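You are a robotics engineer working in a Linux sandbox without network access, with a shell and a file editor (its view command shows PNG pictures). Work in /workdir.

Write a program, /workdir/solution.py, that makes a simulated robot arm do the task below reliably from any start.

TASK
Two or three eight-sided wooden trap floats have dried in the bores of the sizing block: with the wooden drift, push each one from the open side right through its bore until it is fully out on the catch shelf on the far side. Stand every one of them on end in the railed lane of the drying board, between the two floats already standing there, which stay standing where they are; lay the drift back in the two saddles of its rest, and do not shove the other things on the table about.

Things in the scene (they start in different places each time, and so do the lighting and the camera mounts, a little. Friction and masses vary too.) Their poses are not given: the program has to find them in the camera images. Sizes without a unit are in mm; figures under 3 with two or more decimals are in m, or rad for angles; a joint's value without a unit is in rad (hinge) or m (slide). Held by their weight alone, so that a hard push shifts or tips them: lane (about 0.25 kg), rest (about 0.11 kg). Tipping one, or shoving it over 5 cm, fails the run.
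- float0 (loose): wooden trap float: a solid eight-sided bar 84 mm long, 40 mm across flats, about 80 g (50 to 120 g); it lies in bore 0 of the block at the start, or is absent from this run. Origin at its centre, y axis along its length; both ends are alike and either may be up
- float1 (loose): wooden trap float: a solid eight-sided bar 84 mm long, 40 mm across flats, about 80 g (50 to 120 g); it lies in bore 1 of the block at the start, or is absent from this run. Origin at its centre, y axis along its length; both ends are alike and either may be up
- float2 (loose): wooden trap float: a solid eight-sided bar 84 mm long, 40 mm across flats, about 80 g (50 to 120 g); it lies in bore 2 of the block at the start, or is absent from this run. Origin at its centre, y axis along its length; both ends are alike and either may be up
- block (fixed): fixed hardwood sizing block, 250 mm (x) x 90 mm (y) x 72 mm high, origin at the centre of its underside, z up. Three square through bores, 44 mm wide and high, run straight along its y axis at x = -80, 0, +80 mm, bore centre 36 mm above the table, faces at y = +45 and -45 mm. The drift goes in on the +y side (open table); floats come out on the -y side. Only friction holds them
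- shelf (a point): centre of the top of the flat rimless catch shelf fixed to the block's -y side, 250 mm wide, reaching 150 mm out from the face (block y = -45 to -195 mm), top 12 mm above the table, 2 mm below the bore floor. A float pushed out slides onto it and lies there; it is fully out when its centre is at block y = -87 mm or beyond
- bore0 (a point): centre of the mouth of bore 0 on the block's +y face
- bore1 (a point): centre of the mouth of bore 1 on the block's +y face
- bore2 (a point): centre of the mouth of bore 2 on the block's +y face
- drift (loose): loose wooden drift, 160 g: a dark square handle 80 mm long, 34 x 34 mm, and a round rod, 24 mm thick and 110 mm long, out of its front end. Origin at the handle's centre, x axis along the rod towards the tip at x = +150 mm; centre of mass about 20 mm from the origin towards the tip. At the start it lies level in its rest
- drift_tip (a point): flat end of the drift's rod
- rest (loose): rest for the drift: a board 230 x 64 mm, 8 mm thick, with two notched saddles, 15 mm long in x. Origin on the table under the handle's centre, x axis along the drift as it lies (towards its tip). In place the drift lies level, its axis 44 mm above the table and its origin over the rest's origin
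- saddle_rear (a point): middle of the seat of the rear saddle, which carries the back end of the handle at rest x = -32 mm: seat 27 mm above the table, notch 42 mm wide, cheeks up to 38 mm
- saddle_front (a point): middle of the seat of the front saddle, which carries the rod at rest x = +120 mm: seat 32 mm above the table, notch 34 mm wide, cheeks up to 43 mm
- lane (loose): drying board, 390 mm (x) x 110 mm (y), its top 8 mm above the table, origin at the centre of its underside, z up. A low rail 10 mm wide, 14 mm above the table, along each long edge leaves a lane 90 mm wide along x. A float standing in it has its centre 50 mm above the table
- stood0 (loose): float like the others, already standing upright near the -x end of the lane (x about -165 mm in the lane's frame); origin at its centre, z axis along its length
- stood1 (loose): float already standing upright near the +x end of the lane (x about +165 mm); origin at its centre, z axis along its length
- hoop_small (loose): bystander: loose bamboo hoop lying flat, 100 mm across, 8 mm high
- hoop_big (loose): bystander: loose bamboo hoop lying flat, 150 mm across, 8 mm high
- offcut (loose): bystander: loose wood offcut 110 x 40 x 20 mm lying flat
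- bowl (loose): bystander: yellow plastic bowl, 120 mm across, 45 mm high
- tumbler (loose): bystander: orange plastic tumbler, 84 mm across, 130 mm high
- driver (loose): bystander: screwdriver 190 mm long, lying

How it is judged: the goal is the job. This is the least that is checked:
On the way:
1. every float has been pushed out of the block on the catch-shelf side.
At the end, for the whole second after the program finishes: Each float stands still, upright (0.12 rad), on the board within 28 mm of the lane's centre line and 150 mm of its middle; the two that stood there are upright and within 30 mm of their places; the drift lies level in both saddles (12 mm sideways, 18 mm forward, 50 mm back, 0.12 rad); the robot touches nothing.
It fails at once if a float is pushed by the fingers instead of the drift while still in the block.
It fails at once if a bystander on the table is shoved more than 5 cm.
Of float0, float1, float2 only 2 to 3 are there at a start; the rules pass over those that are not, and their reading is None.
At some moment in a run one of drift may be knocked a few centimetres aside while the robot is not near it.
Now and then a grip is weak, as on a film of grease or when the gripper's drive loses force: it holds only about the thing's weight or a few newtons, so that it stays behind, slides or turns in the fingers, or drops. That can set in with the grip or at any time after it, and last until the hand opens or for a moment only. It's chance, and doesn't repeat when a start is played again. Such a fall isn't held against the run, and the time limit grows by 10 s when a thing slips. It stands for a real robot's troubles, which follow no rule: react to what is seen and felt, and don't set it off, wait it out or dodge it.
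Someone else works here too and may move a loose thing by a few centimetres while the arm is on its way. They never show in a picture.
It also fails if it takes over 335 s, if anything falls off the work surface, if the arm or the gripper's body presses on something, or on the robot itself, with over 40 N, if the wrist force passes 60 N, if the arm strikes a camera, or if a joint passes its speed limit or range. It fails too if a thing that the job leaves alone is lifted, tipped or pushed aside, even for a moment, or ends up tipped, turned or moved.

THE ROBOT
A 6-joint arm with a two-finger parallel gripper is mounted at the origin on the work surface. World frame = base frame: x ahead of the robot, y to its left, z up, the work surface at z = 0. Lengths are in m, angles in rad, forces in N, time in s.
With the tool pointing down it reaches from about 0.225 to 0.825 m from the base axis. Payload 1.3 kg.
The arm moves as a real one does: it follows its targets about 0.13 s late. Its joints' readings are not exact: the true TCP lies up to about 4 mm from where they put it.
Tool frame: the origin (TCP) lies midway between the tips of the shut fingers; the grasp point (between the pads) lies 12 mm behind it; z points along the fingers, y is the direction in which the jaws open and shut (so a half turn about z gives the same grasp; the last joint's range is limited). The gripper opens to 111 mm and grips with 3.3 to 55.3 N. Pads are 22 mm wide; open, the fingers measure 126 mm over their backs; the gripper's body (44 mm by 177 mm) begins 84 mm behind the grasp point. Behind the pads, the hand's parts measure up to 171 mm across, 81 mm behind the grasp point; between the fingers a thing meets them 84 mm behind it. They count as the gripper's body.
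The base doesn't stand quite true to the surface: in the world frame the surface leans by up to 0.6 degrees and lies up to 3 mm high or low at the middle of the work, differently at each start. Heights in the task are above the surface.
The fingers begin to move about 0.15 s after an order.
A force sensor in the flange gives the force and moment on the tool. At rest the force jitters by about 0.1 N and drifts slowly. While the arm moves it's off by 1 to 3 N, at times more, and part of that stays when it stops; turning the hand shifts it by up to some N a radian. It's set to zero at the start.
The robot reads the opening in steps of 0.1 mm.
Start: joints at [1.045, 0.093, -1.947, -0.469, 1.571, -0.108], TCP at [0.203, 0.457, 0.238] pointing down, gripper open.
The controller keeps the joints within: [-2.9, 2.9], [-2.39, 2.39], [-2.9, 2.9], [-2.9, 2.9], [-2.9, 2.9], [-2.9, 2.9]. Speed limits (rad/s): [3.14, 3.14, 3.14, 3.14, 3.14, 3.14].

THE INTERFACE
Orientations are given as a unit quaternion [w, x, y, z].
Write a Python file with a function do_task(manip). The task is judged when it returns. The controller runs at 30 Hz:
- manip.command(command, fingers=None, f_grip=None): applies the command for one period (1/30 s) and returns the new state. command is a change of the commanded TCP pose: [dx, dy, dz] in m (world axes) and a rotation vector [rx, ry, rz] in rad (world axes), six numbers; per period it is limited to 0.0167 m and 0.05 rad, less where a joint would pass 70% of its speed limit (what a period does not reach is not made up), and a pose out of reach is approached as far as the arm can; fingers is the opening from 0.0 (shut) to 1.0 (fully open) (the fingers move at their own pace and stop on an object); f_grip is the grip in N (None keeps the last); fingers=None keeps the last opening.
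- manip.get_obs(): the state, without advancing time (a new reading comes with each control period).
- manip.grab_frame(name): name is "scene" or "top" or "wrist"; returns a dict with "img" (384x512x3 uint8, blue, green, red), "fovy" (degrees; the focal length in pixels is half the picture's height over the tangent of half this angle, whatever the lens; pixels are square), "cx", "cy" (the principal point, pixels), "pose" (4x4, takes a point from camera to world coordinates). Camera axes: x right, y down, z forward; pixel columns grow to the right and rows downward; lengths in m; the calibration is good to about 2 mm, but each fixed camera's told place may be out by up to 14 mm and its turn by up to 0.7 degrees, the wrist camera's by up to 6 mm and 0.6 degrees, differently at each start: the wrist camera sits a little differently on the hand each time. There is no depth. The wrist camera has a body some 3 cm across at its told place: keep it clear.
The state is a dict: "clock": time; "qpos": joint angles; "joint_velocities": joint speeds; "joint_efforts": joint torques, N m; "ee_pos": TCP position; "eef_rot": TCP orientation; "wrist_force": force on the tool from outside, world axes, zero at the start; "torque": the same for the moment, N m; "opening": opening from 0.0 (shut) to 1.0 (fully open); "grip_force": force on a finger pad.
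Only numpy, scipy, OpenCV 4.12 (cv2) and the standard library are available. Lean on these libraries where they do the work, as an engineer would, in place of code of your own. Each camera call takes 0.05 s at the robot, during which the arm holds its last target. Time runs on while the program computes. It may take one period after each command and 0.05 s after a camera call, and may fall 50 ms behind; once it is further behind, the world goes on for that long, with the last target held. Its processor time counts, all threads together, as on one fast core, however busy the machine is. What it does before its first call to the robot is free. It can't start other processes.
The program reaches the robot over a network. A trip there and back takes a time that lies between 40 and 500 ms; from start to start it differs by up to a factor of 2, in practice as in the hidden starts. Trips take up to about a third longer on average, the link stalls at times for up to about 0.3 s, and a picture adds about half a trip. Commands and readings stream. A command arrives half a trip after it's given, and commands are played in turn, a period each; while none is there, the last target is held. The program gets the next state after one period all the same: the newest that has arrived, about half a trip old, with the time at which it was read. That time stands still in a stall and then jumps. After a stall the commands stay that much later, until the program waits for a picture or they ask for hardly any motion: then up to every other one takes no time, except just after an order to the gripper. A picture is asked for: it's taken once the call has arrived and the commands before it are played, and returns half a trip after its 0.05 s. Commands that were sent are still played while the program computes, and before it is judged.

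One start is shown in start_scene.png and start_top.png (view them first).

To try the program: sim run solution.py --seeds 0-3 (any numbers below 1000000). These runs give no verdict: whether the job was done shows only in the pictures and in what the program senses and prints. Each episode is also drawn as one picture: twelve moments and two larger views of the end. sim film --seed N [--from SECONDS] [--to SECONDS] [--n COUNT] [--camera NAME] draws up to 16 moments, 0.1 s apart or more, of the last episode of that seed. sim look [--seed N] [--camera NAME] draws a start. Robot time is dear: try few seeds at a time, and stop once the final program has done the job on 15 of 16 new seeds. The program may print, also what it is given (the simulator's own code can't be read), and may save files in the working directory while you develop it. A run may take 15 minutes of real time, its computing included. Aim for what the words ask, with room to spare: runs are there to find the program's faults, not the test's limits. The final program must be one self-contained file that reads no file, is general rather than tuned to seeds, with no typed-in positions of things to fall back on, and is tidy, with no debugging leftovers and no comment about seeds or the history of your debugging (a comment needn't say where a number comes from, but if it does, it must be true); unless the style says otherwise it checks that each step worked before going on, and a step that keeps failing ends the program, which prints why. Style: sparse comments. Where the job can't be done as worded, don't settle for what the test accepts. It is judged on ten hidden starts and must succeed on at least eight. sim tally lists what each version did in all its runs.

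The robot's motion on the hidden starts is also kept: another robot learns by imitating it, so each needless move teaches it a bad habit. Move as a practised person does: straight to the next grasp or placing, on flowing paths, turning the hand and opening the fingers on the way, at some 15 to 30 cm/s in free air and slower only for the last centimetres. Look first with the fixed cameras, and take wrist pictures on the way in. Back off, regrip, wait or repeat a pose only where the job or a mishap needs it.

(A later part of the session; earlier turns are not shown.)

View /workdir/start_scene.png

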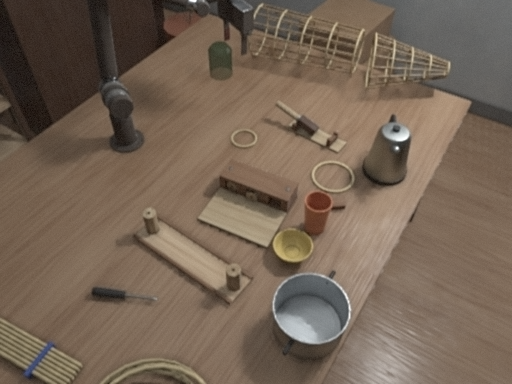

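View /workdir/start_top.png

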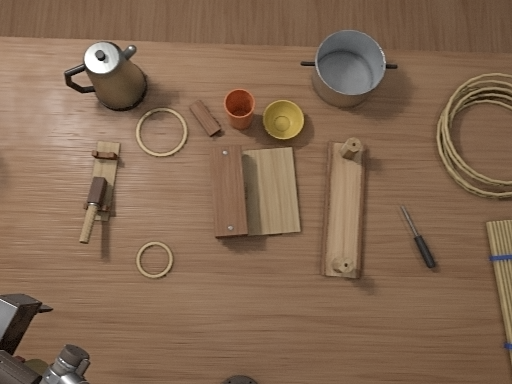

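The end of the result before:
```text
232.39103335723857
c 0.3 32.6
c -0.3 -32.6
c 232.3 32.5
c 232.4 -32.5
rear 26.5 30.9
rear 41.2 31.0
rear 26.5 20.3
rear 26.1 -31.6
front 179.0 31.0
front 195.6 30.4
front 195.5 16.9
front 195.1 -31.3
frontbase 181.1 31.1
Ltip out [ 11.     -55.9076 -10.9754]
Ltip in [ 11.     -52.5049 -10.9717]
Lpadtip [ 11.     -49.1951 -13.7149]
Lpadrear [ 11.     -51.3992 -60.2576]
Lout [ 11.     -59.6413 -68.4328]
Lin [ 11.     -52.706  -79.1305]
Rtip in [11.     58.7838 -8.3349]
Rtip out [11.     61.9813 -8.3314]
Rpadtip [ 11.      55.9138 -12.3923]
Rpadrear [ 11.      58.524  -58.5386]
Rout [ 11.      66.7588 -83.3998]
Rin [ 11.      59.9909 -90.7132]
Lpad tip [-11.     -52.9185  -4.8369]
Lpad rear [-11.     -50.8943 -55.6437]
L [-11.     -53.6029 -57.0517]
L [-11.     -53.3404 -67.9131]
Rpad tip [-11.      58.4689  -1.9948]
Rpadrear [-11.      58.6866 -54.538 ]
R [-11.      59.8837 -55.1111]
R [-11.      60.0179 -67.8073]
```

```bash
mkdir -p /workdir/src; cd /workdir; cat > src/a_geom.py <<'E'
"""Drift the floats out of the sizing block, stand them in the lane, and lay the drift in its rest."""
from itertools import combinations, product

import cv2
import numpy as np
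from scipy.ndimage import gaussian_filter1d, maximum_filter1d
from scipy.spatial import ConvexHull
from scipy.spatial.transform import Rotation

cv2.setNumThreads(1)
MM, DEG = 1e-3, np.pi / 180
X, Y, Z = np.eye(3)


class Failure(Exception):
    pass


# ---------------------------------------------------------------- geometry

def turn(rotvec):
    return cv2.Rodrigues(np.asarray(rotvec, float))[0]


def rotvec(R):
    return Rotation.from_matrix(R).as_rotvec()


def pose(p=(0, 0, 0), R=None):
    T = np.eye(4)
    T[:3, 3] = p
    if R is not None:
        T[:3, :3] = R
    return T


def at(x=0., y=0., z=0., yaw=0., pitch=0., roll=0.):
    return pose((x, y, z), turn(yaw * Z) @ turn(pitch * Y) @ turn(roll * X))


def inv(T):
    return pose(-T[:3, :3].T @ T[:3, 3], T[:3, :3].T)


def apply(T, points):
    return np.asarray(points) @ T[:3, :3].T + T[:3, 3]


def unit(v):
    return v / np.linalg.norm(v, axis=-1, keepdims=True)


def gap(A, B):
    """Distance and angle between two poses."""
    return np.linalg.norm(A[:3, 3] - B[:3, 3]), np.linalg.norm(rotvec(A[:3, :3].T @ B[:3, :3]))


def heading(v):
    return np.arctan2(v[1], v[0])


def wrap(angle):
    return (angle + np.pi) % (2 * np.pi) - np.pi


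def shifted(T, offset):
    return pose(T[:3, 3] + offset, T[:3, :3])


# ---------------------------------------------------------------- the robot's build

START_JOINTS = [1.045, 0.093, -1.947, -0.469, 1.571, -0.108]
LINKS = [(0, 0, 0), (0, 0, .2061), (0, 0, .4106), (0, .0537, .3373), (0, 0, .1582), (0, 0, 0)]
AXES = [Z, Y, -Y, Y, Z, X]
FLANGE_TO_TCP = pose((.2238, 0, 0), [[0, 0, 1], [0, -1, 0], [1, 0, 0]])
JOINT_RANGE = np.array([2.9, 2.39, 2.9, 2.9, 2.9, 2.9])
CAMERA_MOUNT = pose((.0788, .01553, -.165), turn(89.98 * DEG * Z) @ turn(-15.985 * DEG * X) @ turn(-.05 * DEG * Y))
DISTORTION = {"top": 0., "scene": 0., "wrist": 0.}
STROKE = .111
PAD_DEPTH = .012


def link_frames(q):
    frames, T = [], np.eye(4)
    for offset, axis, angle in zip(LINKS, AXES, np.subtract(q, [0, 0, 0, 0, np.pi / 2, 0])):
        T = T @ pose(offset, turn(axis * angle))
        frames.append(T)
    return frames + [T @ FLANGE_TO_TCP]


def solve_joints(T, q):
    """Joint angles near q that put the TCP at T, or None if it is out of reach."""
    q = np.array(q, float)
    for _ in range(25):
        *frames, tcp = link_frames(q)
        error = np.r_[T[:3, 3] - tcp[:3, 3], rotvec(T[:3, :3] @ tcp[:3, :3].T)]
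        if np.abs(error).max() < 1e-3:
            return q if (np.abs(q) < JOINT_RANGE - .03).all() and q[2] < -.25 else None
        axes = np.array([F[:3, :3] @ a for F, a in zip(frames, AXES)])
        J = np.c_[np.cross(axes, tcp[:3, 3] - [F[:3, 3] for F in frames]), axes].T
        step = np.linalg.solve(J.T @ J + 1e-5 * np.eye(6), J.T @ error)
        q += step * min(1, .5 / np.abs(step).max())
    return None


# ---------------------------------------------------------------- shapes (mm)

def box(x, y, z):
    return np.array(list(product(x, y, z)), float)


def ring(radius, sides, axis, level):
    angle = (np.arange(sides) + .5) * 2 * np.pi / sides
    return np.insert(radius * np.c_[np.cos(angle), np.sin(angle)], axis, level, axis=1)


def bar(radius, sides, axis, ends):
    return np.vstack([ring(radius, sides, axis, level) for level in ends])


class Shape:
    """Convex solids that hide what lies behind them, and the edges that show in a picture."""

    def __init__(self):
        self.planes = []
        self.edges = np.zeros((0, 4, 3))    # both ends, and the normals of the faces that meet there
        self.outline_only = np.zeros(0, bool)

    def solid(self, corners, underside=True, outline_only=False):
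        corners = corners * MM
        planes = ConvexHull(corners).equations
        on = np.abs(corners @ planes[:, :3].T + planes[:, 3]) < 1e-7
        on, first = np.unique(on, axis=1, return_index=True)
        self.planes.append(planes[first])
        for i, j in combinations(range(len(corners)), 2):
            normals = planes[first][on[i] & on[j], :3]
            if len(normals) == 2 and (underside or normals[:, 2].min() > -.99):
                self._edge(corners[i], corners[j], *normals, outline_only)
        return self

    def mark(self, polygon, normal):
        for a, b in zip(polygon * MM, np.roll(polygon, 1, axis=0) * MM):
            self._edge(a, b, normal, normal, False)
        return self

    def _edge(self, a, b, left, right, outline_only):
        self.edges = np.r_[self.edges, [[a, b, left, right]]]
        self.outline_only = np.r_[self.outline_only, outline_only]


BORES = (-.08, 0., .08)
BORE_HEIGHT, BLOCK_FACE, SHELF_TOP, BOARD_TOP = .036, .045, .012, .008
FLOAT_HALF, FLOAT_RADIUS = .042, .020
DRIFT_TIP, DRIFT_HEIGHT, HANDLE_WIDTH = .150, .044, .034


def block_shape():
    shape = Shape().solid(box((-125, 125), (-45, 45), (0, 72)))
    shape.solid(box((-125, 125), (-195, -45), (0, 12)), underside=False)
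    for x, side in product(BORES, (-1, 1)):
        shape.mark(ring(22 * 2 ** .5, 4, 1, 45 * side) + [x / MM, 0, 36], side * Y)
    return shape


def lane_shape():
    shape = Shape().solid(box((-195, 195), (-45, 45), (0, 8)), underside=False)
    for side in (-1, 1):
        shape.solid(box((-195, 195), (45 * side, 55 * side), (0, 14)), underside=False)
    return shape


def rest_shape():
    shape = Shape().solid(box((-65, 165), (-32, 32), (0, 8)), underside=False)
    for x, seat, notch in ((-32, 27, 21), (120, 32, 17)):
        span = (x - 7.5, x + 7.5)
        shape.solid(box(span, (-31, 31), (8, seat)))
        for side in (-1, 1):
            shape.solid(box(span, (notch * side, 31 * side), (seat, seat + 11)), underside=False)
    return shape


def drift_shape():
    shape = Shape().solid(box((-40, 40), (-16.7, 16.7), (-16.7, 16.7)), outline_only=True)
    return shape.solid(bar(12, 12, 0, (46, 150)), outline_only=True)


def float_shape():
    shape = Shape().solid(bar(20 / np.cos(np.pi / 8), 8, 0, (-42, 42)))
    for side in (-1, 1):
        shape.mark(ring(4.7, 6, 0, 42 * side), side * X)
    return shape


def finger_shape(side, g=(8, 11, 2.5, 6, 9, 0, 8, 11, -2, -55)):
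    """One finger and its pad, with the pad's face at y = 0."""
    tip = box((-g[0], g[0]), (g[2] * side, g[3] * side), [g[5]])
    root = box((-g[1], g[1]), (g[2] * side, g[4] * side), [-85])
    pad = np.r_[box((-g[6], g[6]), (0, g[2] * side), [g[8]]), box((-g[7], g[7]), (0, g[2] * side), [g[9]])]
    return Shape().solid(np.r_[tip, root], underside=False, outline_only=True).solid(pad, outline_only=True)


BLOCK, LANE, REST, DRIFT, FLOAT = block_shape(), lane_shape(), rest_shape(), drift_shape(), float_shape()
FINGERS = {side: finger_shape(side) for side in (-1, 1)}
PALM = Shape().solid(box((-24, 24), (-90, 90), (-175, -91)))
ARM_PARTS = [(0, Shape().solid(box((-70, 70), (-110, 110), (0, 280)))),
             (1, Shape().solid(box((-60, 60), (-130, 130), (0, 470)))),
             (2, Shape().solid(box((-50, 50), (-70, 100), (0, 380)))),
             (3, Shape().solid(box((-45, 45), (-45, 45), (0, 200)))),
             (5, Shape().solid(box((-55, 60), (-40, 40), (-40, 40))))]
E
cat > src/b_vision.py <<'E'


# ---------------------------------------------------------------- vision

COLOUR_MIX = np.array([[1 / 3, 1 / 3, 1 / 3], [-1, 0, 1], [-2, 4, -2]], np.float32)
FAINT_EDGE = .07
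EDGE_NOISE = 1.0


def spread(xyz, turns):
    """Standard deviations of a pose, from mm and degrees."""
    return np.r_[np.broadcast_to(xyz, 3) * MM, np.broadcast_to(turns, 3) * DEG]


def saturate(contrast, floor=FAINT_EDGE):
    return contrast ** 2 / (contrast ** 2 + floor ** 2)


class Picture:
    def __init__(self, camera, frame, obs):
        self.camera, self.told = camera, np.array(frame["pose"])
        self.colour = cv2.transform(cv2.GaussianBlur(np.log(frame["img"].astype(np.float32) + 30), (3, 3), .6), COLOUR_MIX)
        self.size = np.array(frame["img"].shape[1::-1])
        self.focal = self.size[1] / 2 / np.tan(frame["fovy"] * DEG / 2)
        self.centre = np.array([frame["cx"], frame["cy"]])
        self.links = link_frames(obs["qpos"])
        self.tcp = self.told @ inv(CAMERA_MOUNT) if camera == "wrist" else self.links[-1]
        self.jaw = obs["opening"] * STROKE / 2

    def project(self, points):
        """Pixels of points given in camera coordinates."""
        xy = points[..., :2] / np.maximum(points[..., 2:], .01)
        r2 = np.minimum((xy ** 2).sum(-1, keepdims=True), 1)
        return self.centre + self.focal * xy * (1 + DISTORTION[self.camera] * r2)

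    def inside(self, pixels, margin=3):
        return ((pixels > margin) & (pixels < self.size - 1 - margin)).all(-1)

    def sample(self, pixels):
        flat = pixels.reshape(len(pixels), -1, 2).astype(np.float32)
        colours = cv2.remap(self.colour, flat, None, cv2.INTER_LINEAR, borderMode=cv2.BORDER_REPLICATE)
        return colours.reshape(*pixels.shape[:-1], 3)


def hidden(eye, points, bodies):
    """Which points lie behind one of the bodies, each given as (shape, pose, margin)."""
    normals, offsets, starts = [], [], [0]
    for shape, T, margin in bodies:
        planes = np.vstack(shape.planes)
        normals.append(planes[:, :3] @ T[:3, :3].T)
        offsets.append(normals[-1] @ (eye - T[:3, 3]) + planes[:, 3] - margin)
        starts += list(starts[-1] + np.cumsum([len(p) for p in shape.planes]))
    slope = (np.vstack(normals) @ (points - eye).T + 1e-12).astype(np.float32)
    t = -np.concatenate(offsets).astype(np.float32)[:, None] / slope
    enter = np.maximum.reduceat(np.where(slope < 0, t, 0), starts[:-1])
    leave = np.minimum.reduceat(np.where(slope > 0, t, 1), starts[:-1])
    return (np.maximum(enter, 0) < np.minimum(leave, 1)).any(0)


def cut(edges, counts):
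    """Cut each edge into pieces: their middles and half spans."""
    which = np.repeat(np.arange(len(edges)), counts)
    rank = np.arange(len(which)) - np.repeat(np.cumsum(counts) - counts, counts)
    span = (edges[which, 1] - edges[which, 0]) / counts[which, None]
    return edges[which, 0] + span * (rank[:, None] + .5), span / 2


def facing_edges(shape, eye):
    facing = np.einsum("eij,ej->ei", shape.edges[:, 2:], unit(eye - shape.edges[:, :2].mean(1)))
    return shape.edges[np.where(shape.outline_only, (facing > 0).sum(1) == 1, facing.max(1) > .05)]


class World:
    """Poses of the things, the table and the cameras with their joint covariance, fitted to edges in pictures."""

    NAMES = ["top", "scene", "hand", "wrist", "table", "block", "lane", "rest", "drift",
             "stood0", "stood1", "float0", "float1", "float2"]
    HAND_ERROR = spread(1.8, .2)

    def __init__(self, pictures):
        self.slot = {name: slice(6 * i, 6 * i + 6) for i, name in enumerate(self.NAMES)}
        self.cov = np.zeros((6 * len(self.NAMES),) * 2)
        self.local, self.parent, self.shape = {}, {}, {}
        self.rng = np.random.default_rng(0)
        self.tcp = pictures[0].tcp
        for picture in pictures:
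            self.put(picture.camera, None, picture.told, spread(7, .35))
        self.put("hand", None, np.eye(4), self.HAND_ERROR)
        self.put("wrist", "hand", CAMERA_MOUNT, spread(3, .3))
        self.put("table", None, np.eye(4), spread((0, 0, 2), (.3, .3, 0)))
        lever = np.eye(len(self.cov))
        lever[self.slot["table"].start + 2, self.slot["table"].start + 4] = .5    # it leans about the middle of the work
        self.cov = lever @ self.cov @ lever.T

    def put(self, name, parent, T, sigma, shape=None):
        s = self.slot[name]
        self.local[name], self.parent[name] = T, parent
        self.cov[s, :] = self.cov[:, s] = 0
        self.cov[s, s] = np.diag(sigma ** 2)
        if shape:
            self.shape[name] = shape

    def forget(self, name):
        self.shape.pop(name, None)

    def loosen(self, name, sigma):
        self.cov[self.slot[name], self.slot[name]] += np.diag(sigma ** 2)

    def save(self):
        return dict(self.local), dict(self.parent), dict(self.shape), self.cov.copy()

    def restore(self, saved):
        self.local, self.parent, self.shape, self.cov = (part.copy() for part in saved)

    def pose(self, name, tcp=None):
        if name == "hand":
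            return (self.tcp if tcp is None else tcp) @ self.local[name]
        parent = self.parent[name]
        return self.pose(parent, tcp) @ self.local[name] if parent else self.local[name]

    def relative(self, name, frame):
        return inv(self.pose(frame)) @ self.pose(name)

    def hand_moved(self, tcp):
        """The error of the joint readings changes gradually with the arm's pose."""
        distance, angle = gap(self.tcp, tcp)
        keep = np.exp(-distance / 1.5 - angle / 8)
        s, F = self.slot["hand"], np.eye(len(self.cov))
        F[s, s] = keep * np.kron(np.eye(2), tcp[:3, :3].T @ self.tcp[:3, :3])
        error = F[s, s] @ np.r_[self.local["hand"][:3, 3], rotvec(self.local["hand"][:3, :3])]
        self.local["hand"] = pose(error[:3], turn(error[3:]))
        self.cov = F @ self.cov @ F.T
        self.loosen("hand", self.HAND_ERROR * np.sqrt(1.02 - keep ** 2))
        self.tcp = tcp

    def fingers(self, picture):
        hand = self.pose("hand", picture.tcp)
        return [(shape, hand @ at(y=side * picture.jaw)) for side, shape in FINGERS.items()]

    def robot_parts(self, picture, finger_margin=2.5 * MM):
        parts = [(shape, T, finger_margin) for shape, T in self.fingers(picture)]
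        parts.append((PALM, self.pose("hand", picture.tcp), 0))
        if picture.camera != "wrist":
            parts += [(shape, picture.links[i], 0) for i, shape in ARM_PARTS]
        return parts

    def edge_pieces(self, name, picture):
        """Visible pieces of a thing's edges: pixels, half spans, normals, and each one's derivative by the state."""
        camera = self.pose(picture.camera, picture.tcp)
        view = inv(camera)
        parts = self.fingers(picture) if name == "hand" else [(self.shape[name], self.pose(name, picture.tcp))]
        edges = np.vstack([apply(view @ T, facing_edges(shape, apply(inv(T), camera[:3, 3]))[:, :2]) for shape, T in parts])
        length = np.linalg.norm(np.diff(picture.project(edges), axis=1)[:, 0], axis=1)
        piece = 22 if picture.camera == "wrist" else 11
        points, spans = cut(edges, np.where(length > 2.5, np.ceil(length / piece), 0).clip(0, 24).astype(int))
        keep = picture.inside(picture.project(points)) & (points[:, 2] > .04)
        bodies = [(shape, self.pose(other, picture.tcp), -.4 * MM) for other, shape in self.shape.items()]
        bodies += self.robot_parts(picture, -.4 * MM if name == "hand" else 2.5 * MM)
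        keep[keep] = ~hidden(camera[:3, 3], apply(camera, points[keep]), bodies)
        points, spans = points[keep], spans[keep]
        pixels = picture.project(points)
        spans = (picture.project(points + spans) - picture.project(points - spans)) / 2
        normals = unit(spans[:, ::-1] * [1, -1])
        gradient = np.c_[normals, -(normals * points[:, :2]).sum(1) / points[:, 2]] * picture.focal / points[:, 2:]
        gradient, points = gradient @ view[:3, :3], apply(camera, points)
        J = np.zeros((len(points), len(self.cov)))
        for node, sign in ((name, 1), (picture.camera, -1)):
            while node:
                T = self.pose(node, picture.tcp)
                g, p = gradient @ T[:3, :3], (points - T[:3, 3]) @ T[:3, :3]
                J[:, self.slot[node]] += sign * np.c_[g, np.cross(p, g)]
                node = self.parent[node]
        return pixels, spans, normals, J

    @staticmethod
    def edge_profiles(picture, pixels, spans, normals, reach):
        """Colour contrast across each piece, for each shift along its normal."""
        if not len(pixels):
            return np.zeros((0, 2 * reach + 1))
        across = np.arange(-reach - 1, reach + 2)[:, None, None] * normals[:, None, None]
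        along = np.linspace(-.8, .8, 6)[:, None] * spans[:, None, None]
        colour = picture.sample(pixels[:, None, None] + across + along).mean(2)
        return np.linalg.norm(colour[:, 2:] - colour[:, :-2], axis=-1)

    def best_shift(self, score, A, shift, width):
        """Random search, within the prior, for the change of state that puts most pieces on edges."""
        _, size, modes = np.linalg.svd(A, full_matrices=False)
        modes = modes[:max(1, min(8, (size > .5 * len(A) ** .5).sum()))]
        B, reach, rows = (A @ modes.T).astype(np.float32), score.shape[1] // 2, np.arange(len(A))
        best, scale = np.zeros((1, len(modes))), np.full(len(modes), 1.2)
        for blur, count in ((width / 3, 1500), (width / 6, 700), (width / 12, 500), (0, 400)):
            soft = maximum_filter1d(score, 2 * int(blur / 2) + 1, axis=1)
            soft = gaussian_filter1d(soft, max(blur / 2, .6), axis=1)
            trial = np.r_[best, best[self.rng.integers(len(best), size=count)]
                          + scale * self.rng.standard_normal((count, len(modes)))]
            index = (trial.astype(np.float32) @ B.T + shift + reach + .5).astype(np.int32).clip(0, 2 * reach)
            merit = soft[rows, index].mean(1) - .004 * (trial ** 2).sum(1)
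            best = trial[np.argsort(-merit)[:12]]
            scale = np.minimum(scale * .6, max(blur, 1) * .7 / B.std(0).clip(np.abs(B).mean(0)))
        return best[0] @ modes

    def fit(self, name, pictures, least=0.):
        """Update the state from one thing's edges. Returns how well they match (0 to 1); below `least` nothing changes."""
        start = dict(self.local)
        values, vectors = np.linalg.eigh(self.cov)
        root = vectors * np.sqrt(values.clip(0))
        y = np.zeros(len(root))
        for stage in range(3):
            pieces = [self.edge_pieces(name, picture) for picture in pictures]
            A = np.vstack([p[3] for p in pieces]) @ root
            if len(A) < 6:
                self.local = start
                return 0.
            doubt = np.percentile(np.linalg.norm(A, axis=1), 80)
            reach = int(np.clip((3 * doubt, doubt, 0)[stage], 5, 60))
            contrast = np.vstack([self.edge_profiles(pic, *p[:3], reach) for pic, p in zip(pictures, pieces)])
            score = saturate(contrast, np.maximum(FAINT_EDGE, 1.2 * np.median(contrast, axis=1, keepdims=True)))
            base = A @ y
            if stage < 2 and doubt > (1.2, 5)[stage]:
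                scale = (1, .3)[stage]
                y = y + scale * self.best_shift(score, A * scale, 0, doubt * scale)
            left, mid, right = contrast[:, :-2], contrast[:, 1:-1], contrast[:, 2:]
            strength = np.where((mid > left) & (mid >= right), score[:, 1:-1], 0)
            offset = np.arange(1 - reach, reach) + ((right - left) / (4 * mid - 2 * left - 2 * right + 1e-9)).clip(-.5, .5)
            for width in ((2, 1.4), (1.4, 1), (1, .8, .8))[stage]:
                vote = strength * np.exp(-.5 * ((offset - (A @ y - base)[:, None]) / width) ** 2)
                match = vote.max(1)
                target = (vote ** 2 * offset).sum(1) / ((vote ** 2).sum(1) + 1e-12) + base
                weight = match / (match + .25) / EDGE_NOISE ** 2
                information = np.eye(len(y)) + A.T @ (A * weight[:, None])
                y = np.linalg.solve(information, A.T @ (weight * target))
            change = root @ y
            for node, T in start.items():
                self.local[node] = T @ pose(change[self.slot[node]][:3], turn(change[self.slot[node]][3:]))
        quality = match.sum() / (len(match) + 3)
        if quality < least:
            self.local = start
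        else:
            self.cov = root @ np.linalg.solve(information, root.T)
        return quality
E
cat > src/c_search.py <<'E'


class Overhead:
    """Edge strength by direction over a patch of table, as some pictures show it at any chosen height."""

    DIRECTIONS = 12

    def __init__(self, world, pictures, centre, half_size, cell, before=None):
        self.world, self.pictures, self.before, self.cell = world, pictures, before, cell
        self.axes = [c + np.arange(-h, h, cell) for c, h in zip(centre, half_size)]
        self.cache = {}

    def edge_maps(self, picture, height):
        camera = self.world.pose(picture.camera, picture.tcp)
        x, y = np.meshgrid(*self.axes)
        points = apply(self.world.pose("table"), np.dstack([x, y, np.full_like(x, height)]))
        pixels = picture.project(apply(inv(camera), points))
        colour = picture.sample(pixels)
        sparse = points[::4, ::4]
        blocked = hidden(camera[:3, 3], sparse.reshape(-1, 3), self.world.robot_parts(picture)).reshape(sparse.shape[:2])
        seen = picture.inside(pixels) & ~blocked.repeat(4, 0).repeat(4, 1)[:len(x), :x.shape[1]]
        dx, dy = (cv2.Sobel(colour, -1, i, 1 - i, scale=.25) for i in (1, 0))
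        xx, xy, yy = (cv2.blur(cv2.transform(a * b, np.ones((1, 3))), (2, 2)) for a, b in ((dx, dx), (dx, dy), (dy, dy)))
        maps = []
        for angle in np.arange(self.DIRECTIONS) * np.pi / self.DIRECTIONS:
            c, s = float(np.cos(angle)), float(np.sin(angle))
            across, along = s * s * xx - 2 * s * c * xy + c * c * yy, c * c * xx + 2 * s * c * xy + s * s * yy
            energy = np.maximum(across - 4 * along, 0)
            maps.append(cv2.dilate(energy / (energy + FAINT_EDGE ** 2), np.ones((2, 2), np.uint8), anchor=(0, 0)))
        return np.array(maps) * seen

    def strength(self, height):
        level = round(height / .012)
        if level not in self.cache:
            total = 0
            for picture in self.pictures:
                maps = self.edge_maps(picture, level * .012)
                if self.before:
                    maps = maps - .7 * np.minimum(maps, self.edge_maps(self.before[picture.camera], level * .012))
                total = total + maps - .5 * cv2.blur(maps.mean(0), (7, 7))
            self.cache[level] = total / np.float32(len(self.pictures))
        return self.cache[level]

    def search(self, shape, postures, yaws, count, piece=.03):
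        """The likeliest poses of a shape on the table, best first."""
        found = []
        for posture in postures:
            eye = apply(inv(posture), [0, 0, 3])
            edges = apply(posture, facing_edges(shape, eye)[:, :2])
            length = np.linalg.norm(np.diff(edges, axis=1)[:, 0, :2], axis=1)
            points, spans = cut(edges, np.where(length > .012, np.ceil(length / piece), 0).astype(int))
            keep = ~hidden(3 * Z, points, [(shape, posture, -.4 * MM)])
            points, spans = points[keep], spans[keep]
            pad = int(np.linalg.norm(points[:, :2], axis=1).max() / self.cell) + 2
            layers = [self.strength(z) for z in points[:, 2]]
            rows, cols = layers[0].shape[1:]
            for yaw in yaws:
                shifts = np.rint(points @ turn(yaw * Z).T / self.cell).astype(int)[:, :2] + pad
                bins = np.rint((heading(spans.T) + yaw) / np.pi * self.DIRECTIONS).astype(int) % self.DIRECTIONS
                total = np.zeros((rows - 2 * pad, cols - 2 * pad), np.float32)
                for layer, k, (i, j) in zip(layers, bins, shifts):
                    total += layer[k, j:j + rows - 2 * pad, i:i + cols - 2 * pad]
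                for _ in range(2):
                    _, score, _, (i, j) = cv2.minMaxLoc(total)
                    found.append((score / len(points), self.axes[0][i + pad], self.axes[1][j + pad], yaw, posture))
                    total[max(j - 6, 0):j + 7, max(i - 6, 0):i + 7] = 0
        best = []
        for score, x, y, yaw, posture in sorted(found, key=lambda f: -f[0]):
            T = at(x, y, yaw=yaw) @ posture
            if all(np.linalg.norm(T[:3, 3] - U[:3, 3]) > .02 or T[:3, 0] @ U[:3, 0] < .97 for _, U in best):
                best.append((score, T))
            if len(best) == count:
                break
        return best
E
cat > dbg.py <<'E'
from util import *
import time,sys
def build(parts='abc'):
    import glob
    return ''.join(open(f).read() for f in sorted(glob.glob('/workdir/src/*.py')) if f.split('/')[-1][0] in parts)
def draw(w,pic,img,names=None,z=3,crop=None):
    im=cv2.resize(img,None,fx=z,fy=z,interpolation=cv2.INTER_CUBIC)
    for n in names or list(w.shape)+(['hand'] if pic.camera=='wrist' else []):
        px,sp,_,_=w.edge_pieces(n,pic)
        for p,s in zip(px,sp):
            a=((p-.5*s+.5)*z-.5)*16;b=((p+.5*s+.5)*z-.5)*16
            cv2.line(im,tuple(int(v) for v in a),tuple(int(v) for v in b),(255,255,0) if n[:2] in('dr','fl','st') else (0,255,0),1,cv2.LINE_AA,4)
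    if crop: im=im[int(crop[0]*z):int(crop[1]*z),int(crop[2]*z):int(crop[3]*z)]
    return im
E
cat > t1.py <<'E'
from dbg import *
exec(build())
out=[]
for s in range(16):
    d=load(s); P=[Picture(n,d[n],d['obs']) for n in('top','scene')]
    t=time.process_time(); w=World(P)
    ov=Overhead(w,P[:1],(.52,.03),(.42,.68),.004)
    print('seed',s)
    for n,sh,post,yaws,piece in [('block',BLOCK,[at()],np.arange(0,360,4),.045),('lane',LANE,[at()],np.arange(0,180,3),.05),('drift',DRIFT,[at(z=.04,pitch=-.15)],np.arange(0,360,6),.025),('rest',REST,[at()],np.arange(0,360,5),.035)]:
        t=time.process_time()
        c=ov.search(sh,post,yaws*DEG,4,piece); t1=time.process_time()
        print(' ',n,'%.2f'%(t1-t),' | '.join('%.2f (%.3f %.3f %.0f)'%(sc,T[0,3],T[1,3],heading(T[:3,0])/DEG) for sc,T in c))
        w.put(n,'table',c[0][1],spread(1,1),sh)
    out.append(draw(w,P[0],d['top']['img'],z=1.3,crop=(100,320,40,410)))
cv2.imwrite('m.png',grid(out,4))
E
export OMP_NUM_THREADS=1 OPENBLAS_NUM_THREADS=1; python3 t1.py
```

View /workdir/m.png

```text
seed 0
  block 0.12 0.74 (0.556 0.038 -8) | 0.69 (0.524 -0.202 172) | 0.57 (0.456 -0.290 -4) | 0.54 (0.528 -0.114 164)
  lane 0.05 0.73 (0.520 -0.306 174) | 0.65 (0.480 -0.302 174) | 0.64 (0.584 -0.310 177) | 0.62 (0.540 -0.306 0)
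  drift 0.14 0.75 (0.572 0.390 174) | 0.66 (0.488 -0.486 180) | 0.65 (0.484 0.322 6) | 0.64 (0.384 -0.486 0)
  rest 0.09 0.55 (0.568 0.398 -5) | 0.50 (0.660 0.394 175) | 0.47 (0.544 0.390 0) | 0.47 (0.596 0.390 -5)
seed 1
  block 0.10 0.72 (0.528 0.094 8) | 0.56 (0.548 -0.138 -176) | 0.56 (0.432 -0.274 0) | 0.55 (0.552 -0.286 180)
  lane 0.05 0.77 (0.508 -0.302 177) | 0.72 (0.512 -0.298 0) | 0.69 (0.536 -0.298 177) | 0.65 (0.472 -0.298 0)
  drift 0.12 0.66 (0.420 0.386 -6) | 0.65 (0.548 0.398 174) | 0.65 (0.352 -0.326 -6) | 0.63 (0.396 0.074 -84)
  rest 0.09 0.56 (0.532 0.394 0) | 0.48 (0.644 0.390 180) | 0.46 (0.560 0.398 -5) | 0.42 (0.480 0.390 0)
seed 2
  block 0.09 0.73 (0.544 0.042 -4) | 0.57 (0.608 -0.046 -100) | 0.57 (0.460 -0.314 -4) | 0.55 (0.524 -0.198 176)
  lane 0.05 0.76 (0.532 -0.322 0) | 0.74 (0.536 -0.322 177) | 0.65 (0.484 -0.326 177) | 0.65 (0.560 -0.326 3)
  drift 0.11 0.73 (0.536 0.422 174) | 0.67 (0.428 0.434 -6) | 0.65 (0.436 -0.146 -6) | 0.65 (0.596 -0.162 174)
  rest 0.08 0.53 (0.532 0.402 5) | 0.53 (0.532 0.426 0) | 0.52 (0.584 0.422 -175) | 0.52 (0.504 0.422 0)
seed 3
  block 0.10 0.66 (0.528 -0.218 180) | 0.64 (0.528 0.026 0) | 0.56 (0.536 -0.306 -176) | 0.53 (0.524 -0.138 180)
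  lane 0.05 0.77 (0.540 -0.326 6) | 0.64 (0.488 -0.334 6) | 0.63 (0.528 -0.234 3) | 0.63 (0.560 -0.326 12)
  drift 0.11 0.71 (0.544 0.374 180) | 0.70 (0.444 0.374 0) | 0.64 (0.632 0.370 180) | 0.63 (0.448 -0.382 6)
  rest 0.08 0.55 (0.528 0.366 5) | 0.54 (0.508 0.366 0) | 0.53 (0.620 0.374 -175) | 0.53 (0.552 0.366 0)
seed 4
  block 0.09 0.69 (0.552 0.054 -8) | 0.67 (0.528 -0.182 176) | 0.63 (0.532 -0.030 -4) | 0.56 (0.528 -0.110 176)
  lane 0.04 0.75 (0.500 -0.282 6) | 0.65 (0.448 -0.286 3) | 0.61 (0.540 -0.278 9) | 0.55 (0.512 -0.286 177)
  drift 0.11 0.73 (0.540 0.410 168) | 0.67 (0.436 0.426 -12) | 0.65 (0.524 0.362 -12) | 0.64 (0.352 -0.346 6)
  rest 0.08 0.47 (0.536 0.406 -15) | 0.47 (0.508 0.406 -10) | 0.47 (0.480 -0.102 -5) | 0.47 (0.580 -0.110 175)
seed 5
  block 0.11 0.72 (0.524 -0.194 176) | 0.66 (0.544 0.038 -4) | 0.56 (0.524 -0.102 172) | 0.52 (0.532 -0.042 -4)
  lane 0.05 0.75 (0.528 -0.302 177) | 0.73 (0.528 -0.298 0) | 0.65 (0.568 -0.306 177) | 0.64 (0.548 -0.298 3)
  drift 0.14 0.70 (0.540 0.410 168) | 0.69 (0.432 0.430 -12) | 0.63 (0.536 0.382 168) | 0.63 (0.440 -0.334 0)
  rest 0.10 0.51 (0.516 0.410 -10) | 0.50 (0.560 0.398 175) | 0.49 (0.476 -0.022 -5) | 0.49 (0.576 -0.034 175)
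seed 6
  block 0.11 0.75 (0.540 0.038 0) | 0.71 (0.532 -0.202 180) | 0.58 (0.608 -0.038 -92) | 0.58 (0.536 -0.110 176)
  lane 0.05 0.70 (0.548 -0.306 174) | 0.62 (0.544 -0.306 0) | 0.61 (0.520 -0.306 174) | 0.59 (0.480 -0.302 177)
  drift 0.14 0.75 (0.548 0.390 180) | 0.63 (0.440 0.394 -6) | 0.58 (0.660 0.330 180) | 0.57 (0.544 0.362 168)
  rest 0.09 0.50 (0.540 0.390 0) | 0.49 (0.564 0.386 -5) | 0.49 (0.632 0.386 180) | 0.47 (0.484 0.374 5)
seed 7
  block 0.10 0.60 (0.532 0.026 -4) | 0.58 (0.516 -0.278 176) | 0.57 (0.516 -0.210 176) | 0.56 (0.524 -0.050 0)
  lane 0.05 0.73 (0.552 -0.286 177) | 0.72 (0.548 -0.286 0) | 0.64 (0.532 -0.290 174) | 0.62 (0.492 -0.286 0)
  drift 0.13 0.77 (0.508 0.390 162) | 0.70 (0.408 0.426 -24) | 0.65 (0.600 -0.334 180) | 0.65 (0.440 -0.166 -6)
  rest 0.09 0.58 (0.500 0.394 -20) | 0.55 (0.584 0.366 165) | 0.48 (0.492 -0.210 0) | 0.47 (0.448 -0.202 -5)
seed 8
  block 0.10 0.77 (0.532 0.074 4) | 0.60 (0.548 -0.170 -176) | 0.60 (0.536 -0.074 180) | 0.57 (0.612 -0.002 -88)
  lane 0.05 0.75 (0.528 -0.294 174) | 0.71 (0.552 -0.290 177) | 0.67 (0.540 -0.298 0) | 0.62 (0.592 -0.298 0)
  drift 0.12 0.78 (0.576 0.374 168) | 0.70 (0.468 0.394 -12) | 0.67 (0.656 0.354 168) | 0.64 (0.624 -0.118 -174)
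  rest 0.09 0.56 (0.640 0.358 170) | 0.51 (0.500 0.378 -10) | 0.49 (0.552 0.338 0) | 0.49 (0.592 0.366 170)
seed 9
  block 0.10 0.67 (0.568 0.046 4) | 0.64 (0.580 -0.202 -176) | 0.60 (0.588 -0.250 -176) | 0.57 (0.580 -0.106 180)
  lane 0.05 0.76 (0.528 -0.270 3) | 0.67 (0.580 -0.270 3) | 0.62 (0.476 -0.274 0) | 0.59 (0.548 -0.270 9)
  drift 0.12 0.67 (0.560 0.406 174) | 0.63 (0.436 0.418 -6) | 0.62 (0.428 -0.322 6) | 0.62 (0.384 -0.494 18)
  rest 0.08 0.52 (0.544 0.406 -5) | 0.51 (0.560 -0.190 5) | 0.50 (0.648 -0.182 -175) | 0.49 (0.548 0.386 5)
seed 10
  block 0.10 0.77 (0.556 0.034 -4) | 0.57 (0.544 -0.106 172) | 0.56 (0.620 -0.050 -96) | 0.55 (0.536 -0.202 176)
  lane 0.05 0.74 (0.504 -0.262 6) | 0.65 (0.476 -0.266 6) | 0.62 (0.504 -0.262 177) | 0.55 (0.456 -0.262 177)
  drift 0.12 0.77 (0.520 0.386 168) | 0.65 (0.416 0.406 -12) | 0.62 (0.528 -0.190 0) | 0.62 (0.608 -0.170 174)
  rest 0.09 0.55 (0.516 0.390 -5) | 0.49 (0.580 0.378 175) | 0.46 (0.604 0.378 170) | 0.44 (0.488 0.382 -5)
seed 11
  block 0.10 0.68 (0.484 -0.186 172) | 0.62 (0.508 0.046 -4) | 0.59 (0.464 -0.190 168) | 0.56 (0.492 -0.042 -4)
  lane 0.05 0.75 (0.520 -0.294 177) | 0.70 (0.548 -0.294 177) | 0.69 (0.536 -0.298 0) | 0.65 (0.468 -0.290 174)
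  drift 0.11 0.69 (0.536 0.386 180) | 0.65 (0.432 0.386 0) | 0.65 (0.432 0.386 -18) | 0.63 (0.400 -0.330 -6)
  rest 0.09 0.53 (0.552 0.382 -175) | 0.52 (0.520 0.366 5) | 0.51 (0.488 0.382 0) | 0.51 (0.520 0.386 -5)
seed 12
  block 0.09 0.68 (0.532 0.082 -4) | 0.58 (0.504 -0.066 168) | 0.57 (0.460 -0.310 0) | 0.56 (0.464 -0.310 180)
  lane 0.04 0.75 (0.528 -0.330 3) | 0.70 (0.556 -0.326 3) | 0.66 (0.492 -0.330 6) | 0.63 (0.528 -0.330 177)
  drift 0.11 0.64 (0.408 -0.366 0) | 0.63 (0.384 -0.370 6) | 0.63 (0.436 -0.370 6) | 0.63 (0.488 -0.366 180)
  rest 0.09 0.48 (0.512 0.418 -10) | 0.46 (0.464 0.018 -5) | 0.46 (0.472 0.402 -5) | 0.46 (0.512 0.398 0)
seed 13
  block 0.10 0.77 (0.572 0.082 -4) | 0.61 (0.564 -0.062 176) | 0.57 (0.556 -0.154 176) | 0.54 (0.544 -0.062 -4)
  lane 0.05 0.71 (0.540 -0.318 6) | 0.62 (0.496 -0.322 6) | 0.61 (0.516 -0.318 9) | 0.58 (0.600 -0.310 3)
  drift 0.11 0.66 (0.564 0.426 168) | 0.63 (0.548 0.374 180) | 0.63 (0.460 0.442 -12) | 0.60 (0.444 0.378 0)
  rest 0.09 0.50 (0.568 0.010 175) | 0.49 (0.608 0.010 175) | 0.48 (0.512 0.014 -5) | 0.47 (0.532 0.414 -5)
seed 14
  block 0.10 0.73 (0.552 0.054 4) | 0.68 (0.564 -0.186 -176) | 0.60 (0.564 -0.086 -176) | 0.54 (0.588 -0.186 -168)
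  lane 0.05 0.76 (0.548 -0.310 6) | 0.65 (0.528 -0.310 3) | 0.58 (0.596 -0.298 9) | 0.48 (0.544 -0.306 177)
  drift 0.12 0.67 (0.560 0.378 -174) | 0.65 (0.432 0.370 0) | 0.65 (0.452 0.402 0) | 0.63 (0.480 0.406 -6)
  rest 0.09 0.50 (0.528 0.406 5) | 0.50 (0.600 0.414 -175) | 0.49 (0.496 -0.022 5) | 0.48 (0.592 -0.014 -175)
seed 15
  block 0.11 0.66 (0.548 0.030 8) | 0.60 (0.568 -0.206 -176) | 0.51 (0.552 -0.194 176) | 0.50 (0.588 -0.210 -168)
  lane 0.05 0.70 (0.536 -0.294 177) | 0.65 (0.536 -0.294 0) | 0.60 (0.472 -0.294 177) | 0.59 (0.560 -0.294 174)
  drift 0.12 0.69 (0.472 -0.038 6) | 0.68 (0.532 0.406 162) | 0.62 (0.576 -0.030 -174) | 0.62 (0.620 -0.026 -174)
  rest 0.10 0.51 (0.524 0.410 -15) | 0.44 (0.608 0.382 165) | 0.43 (0.444 0.414 -15) | 0.42 (0.556 0.394 170)
```

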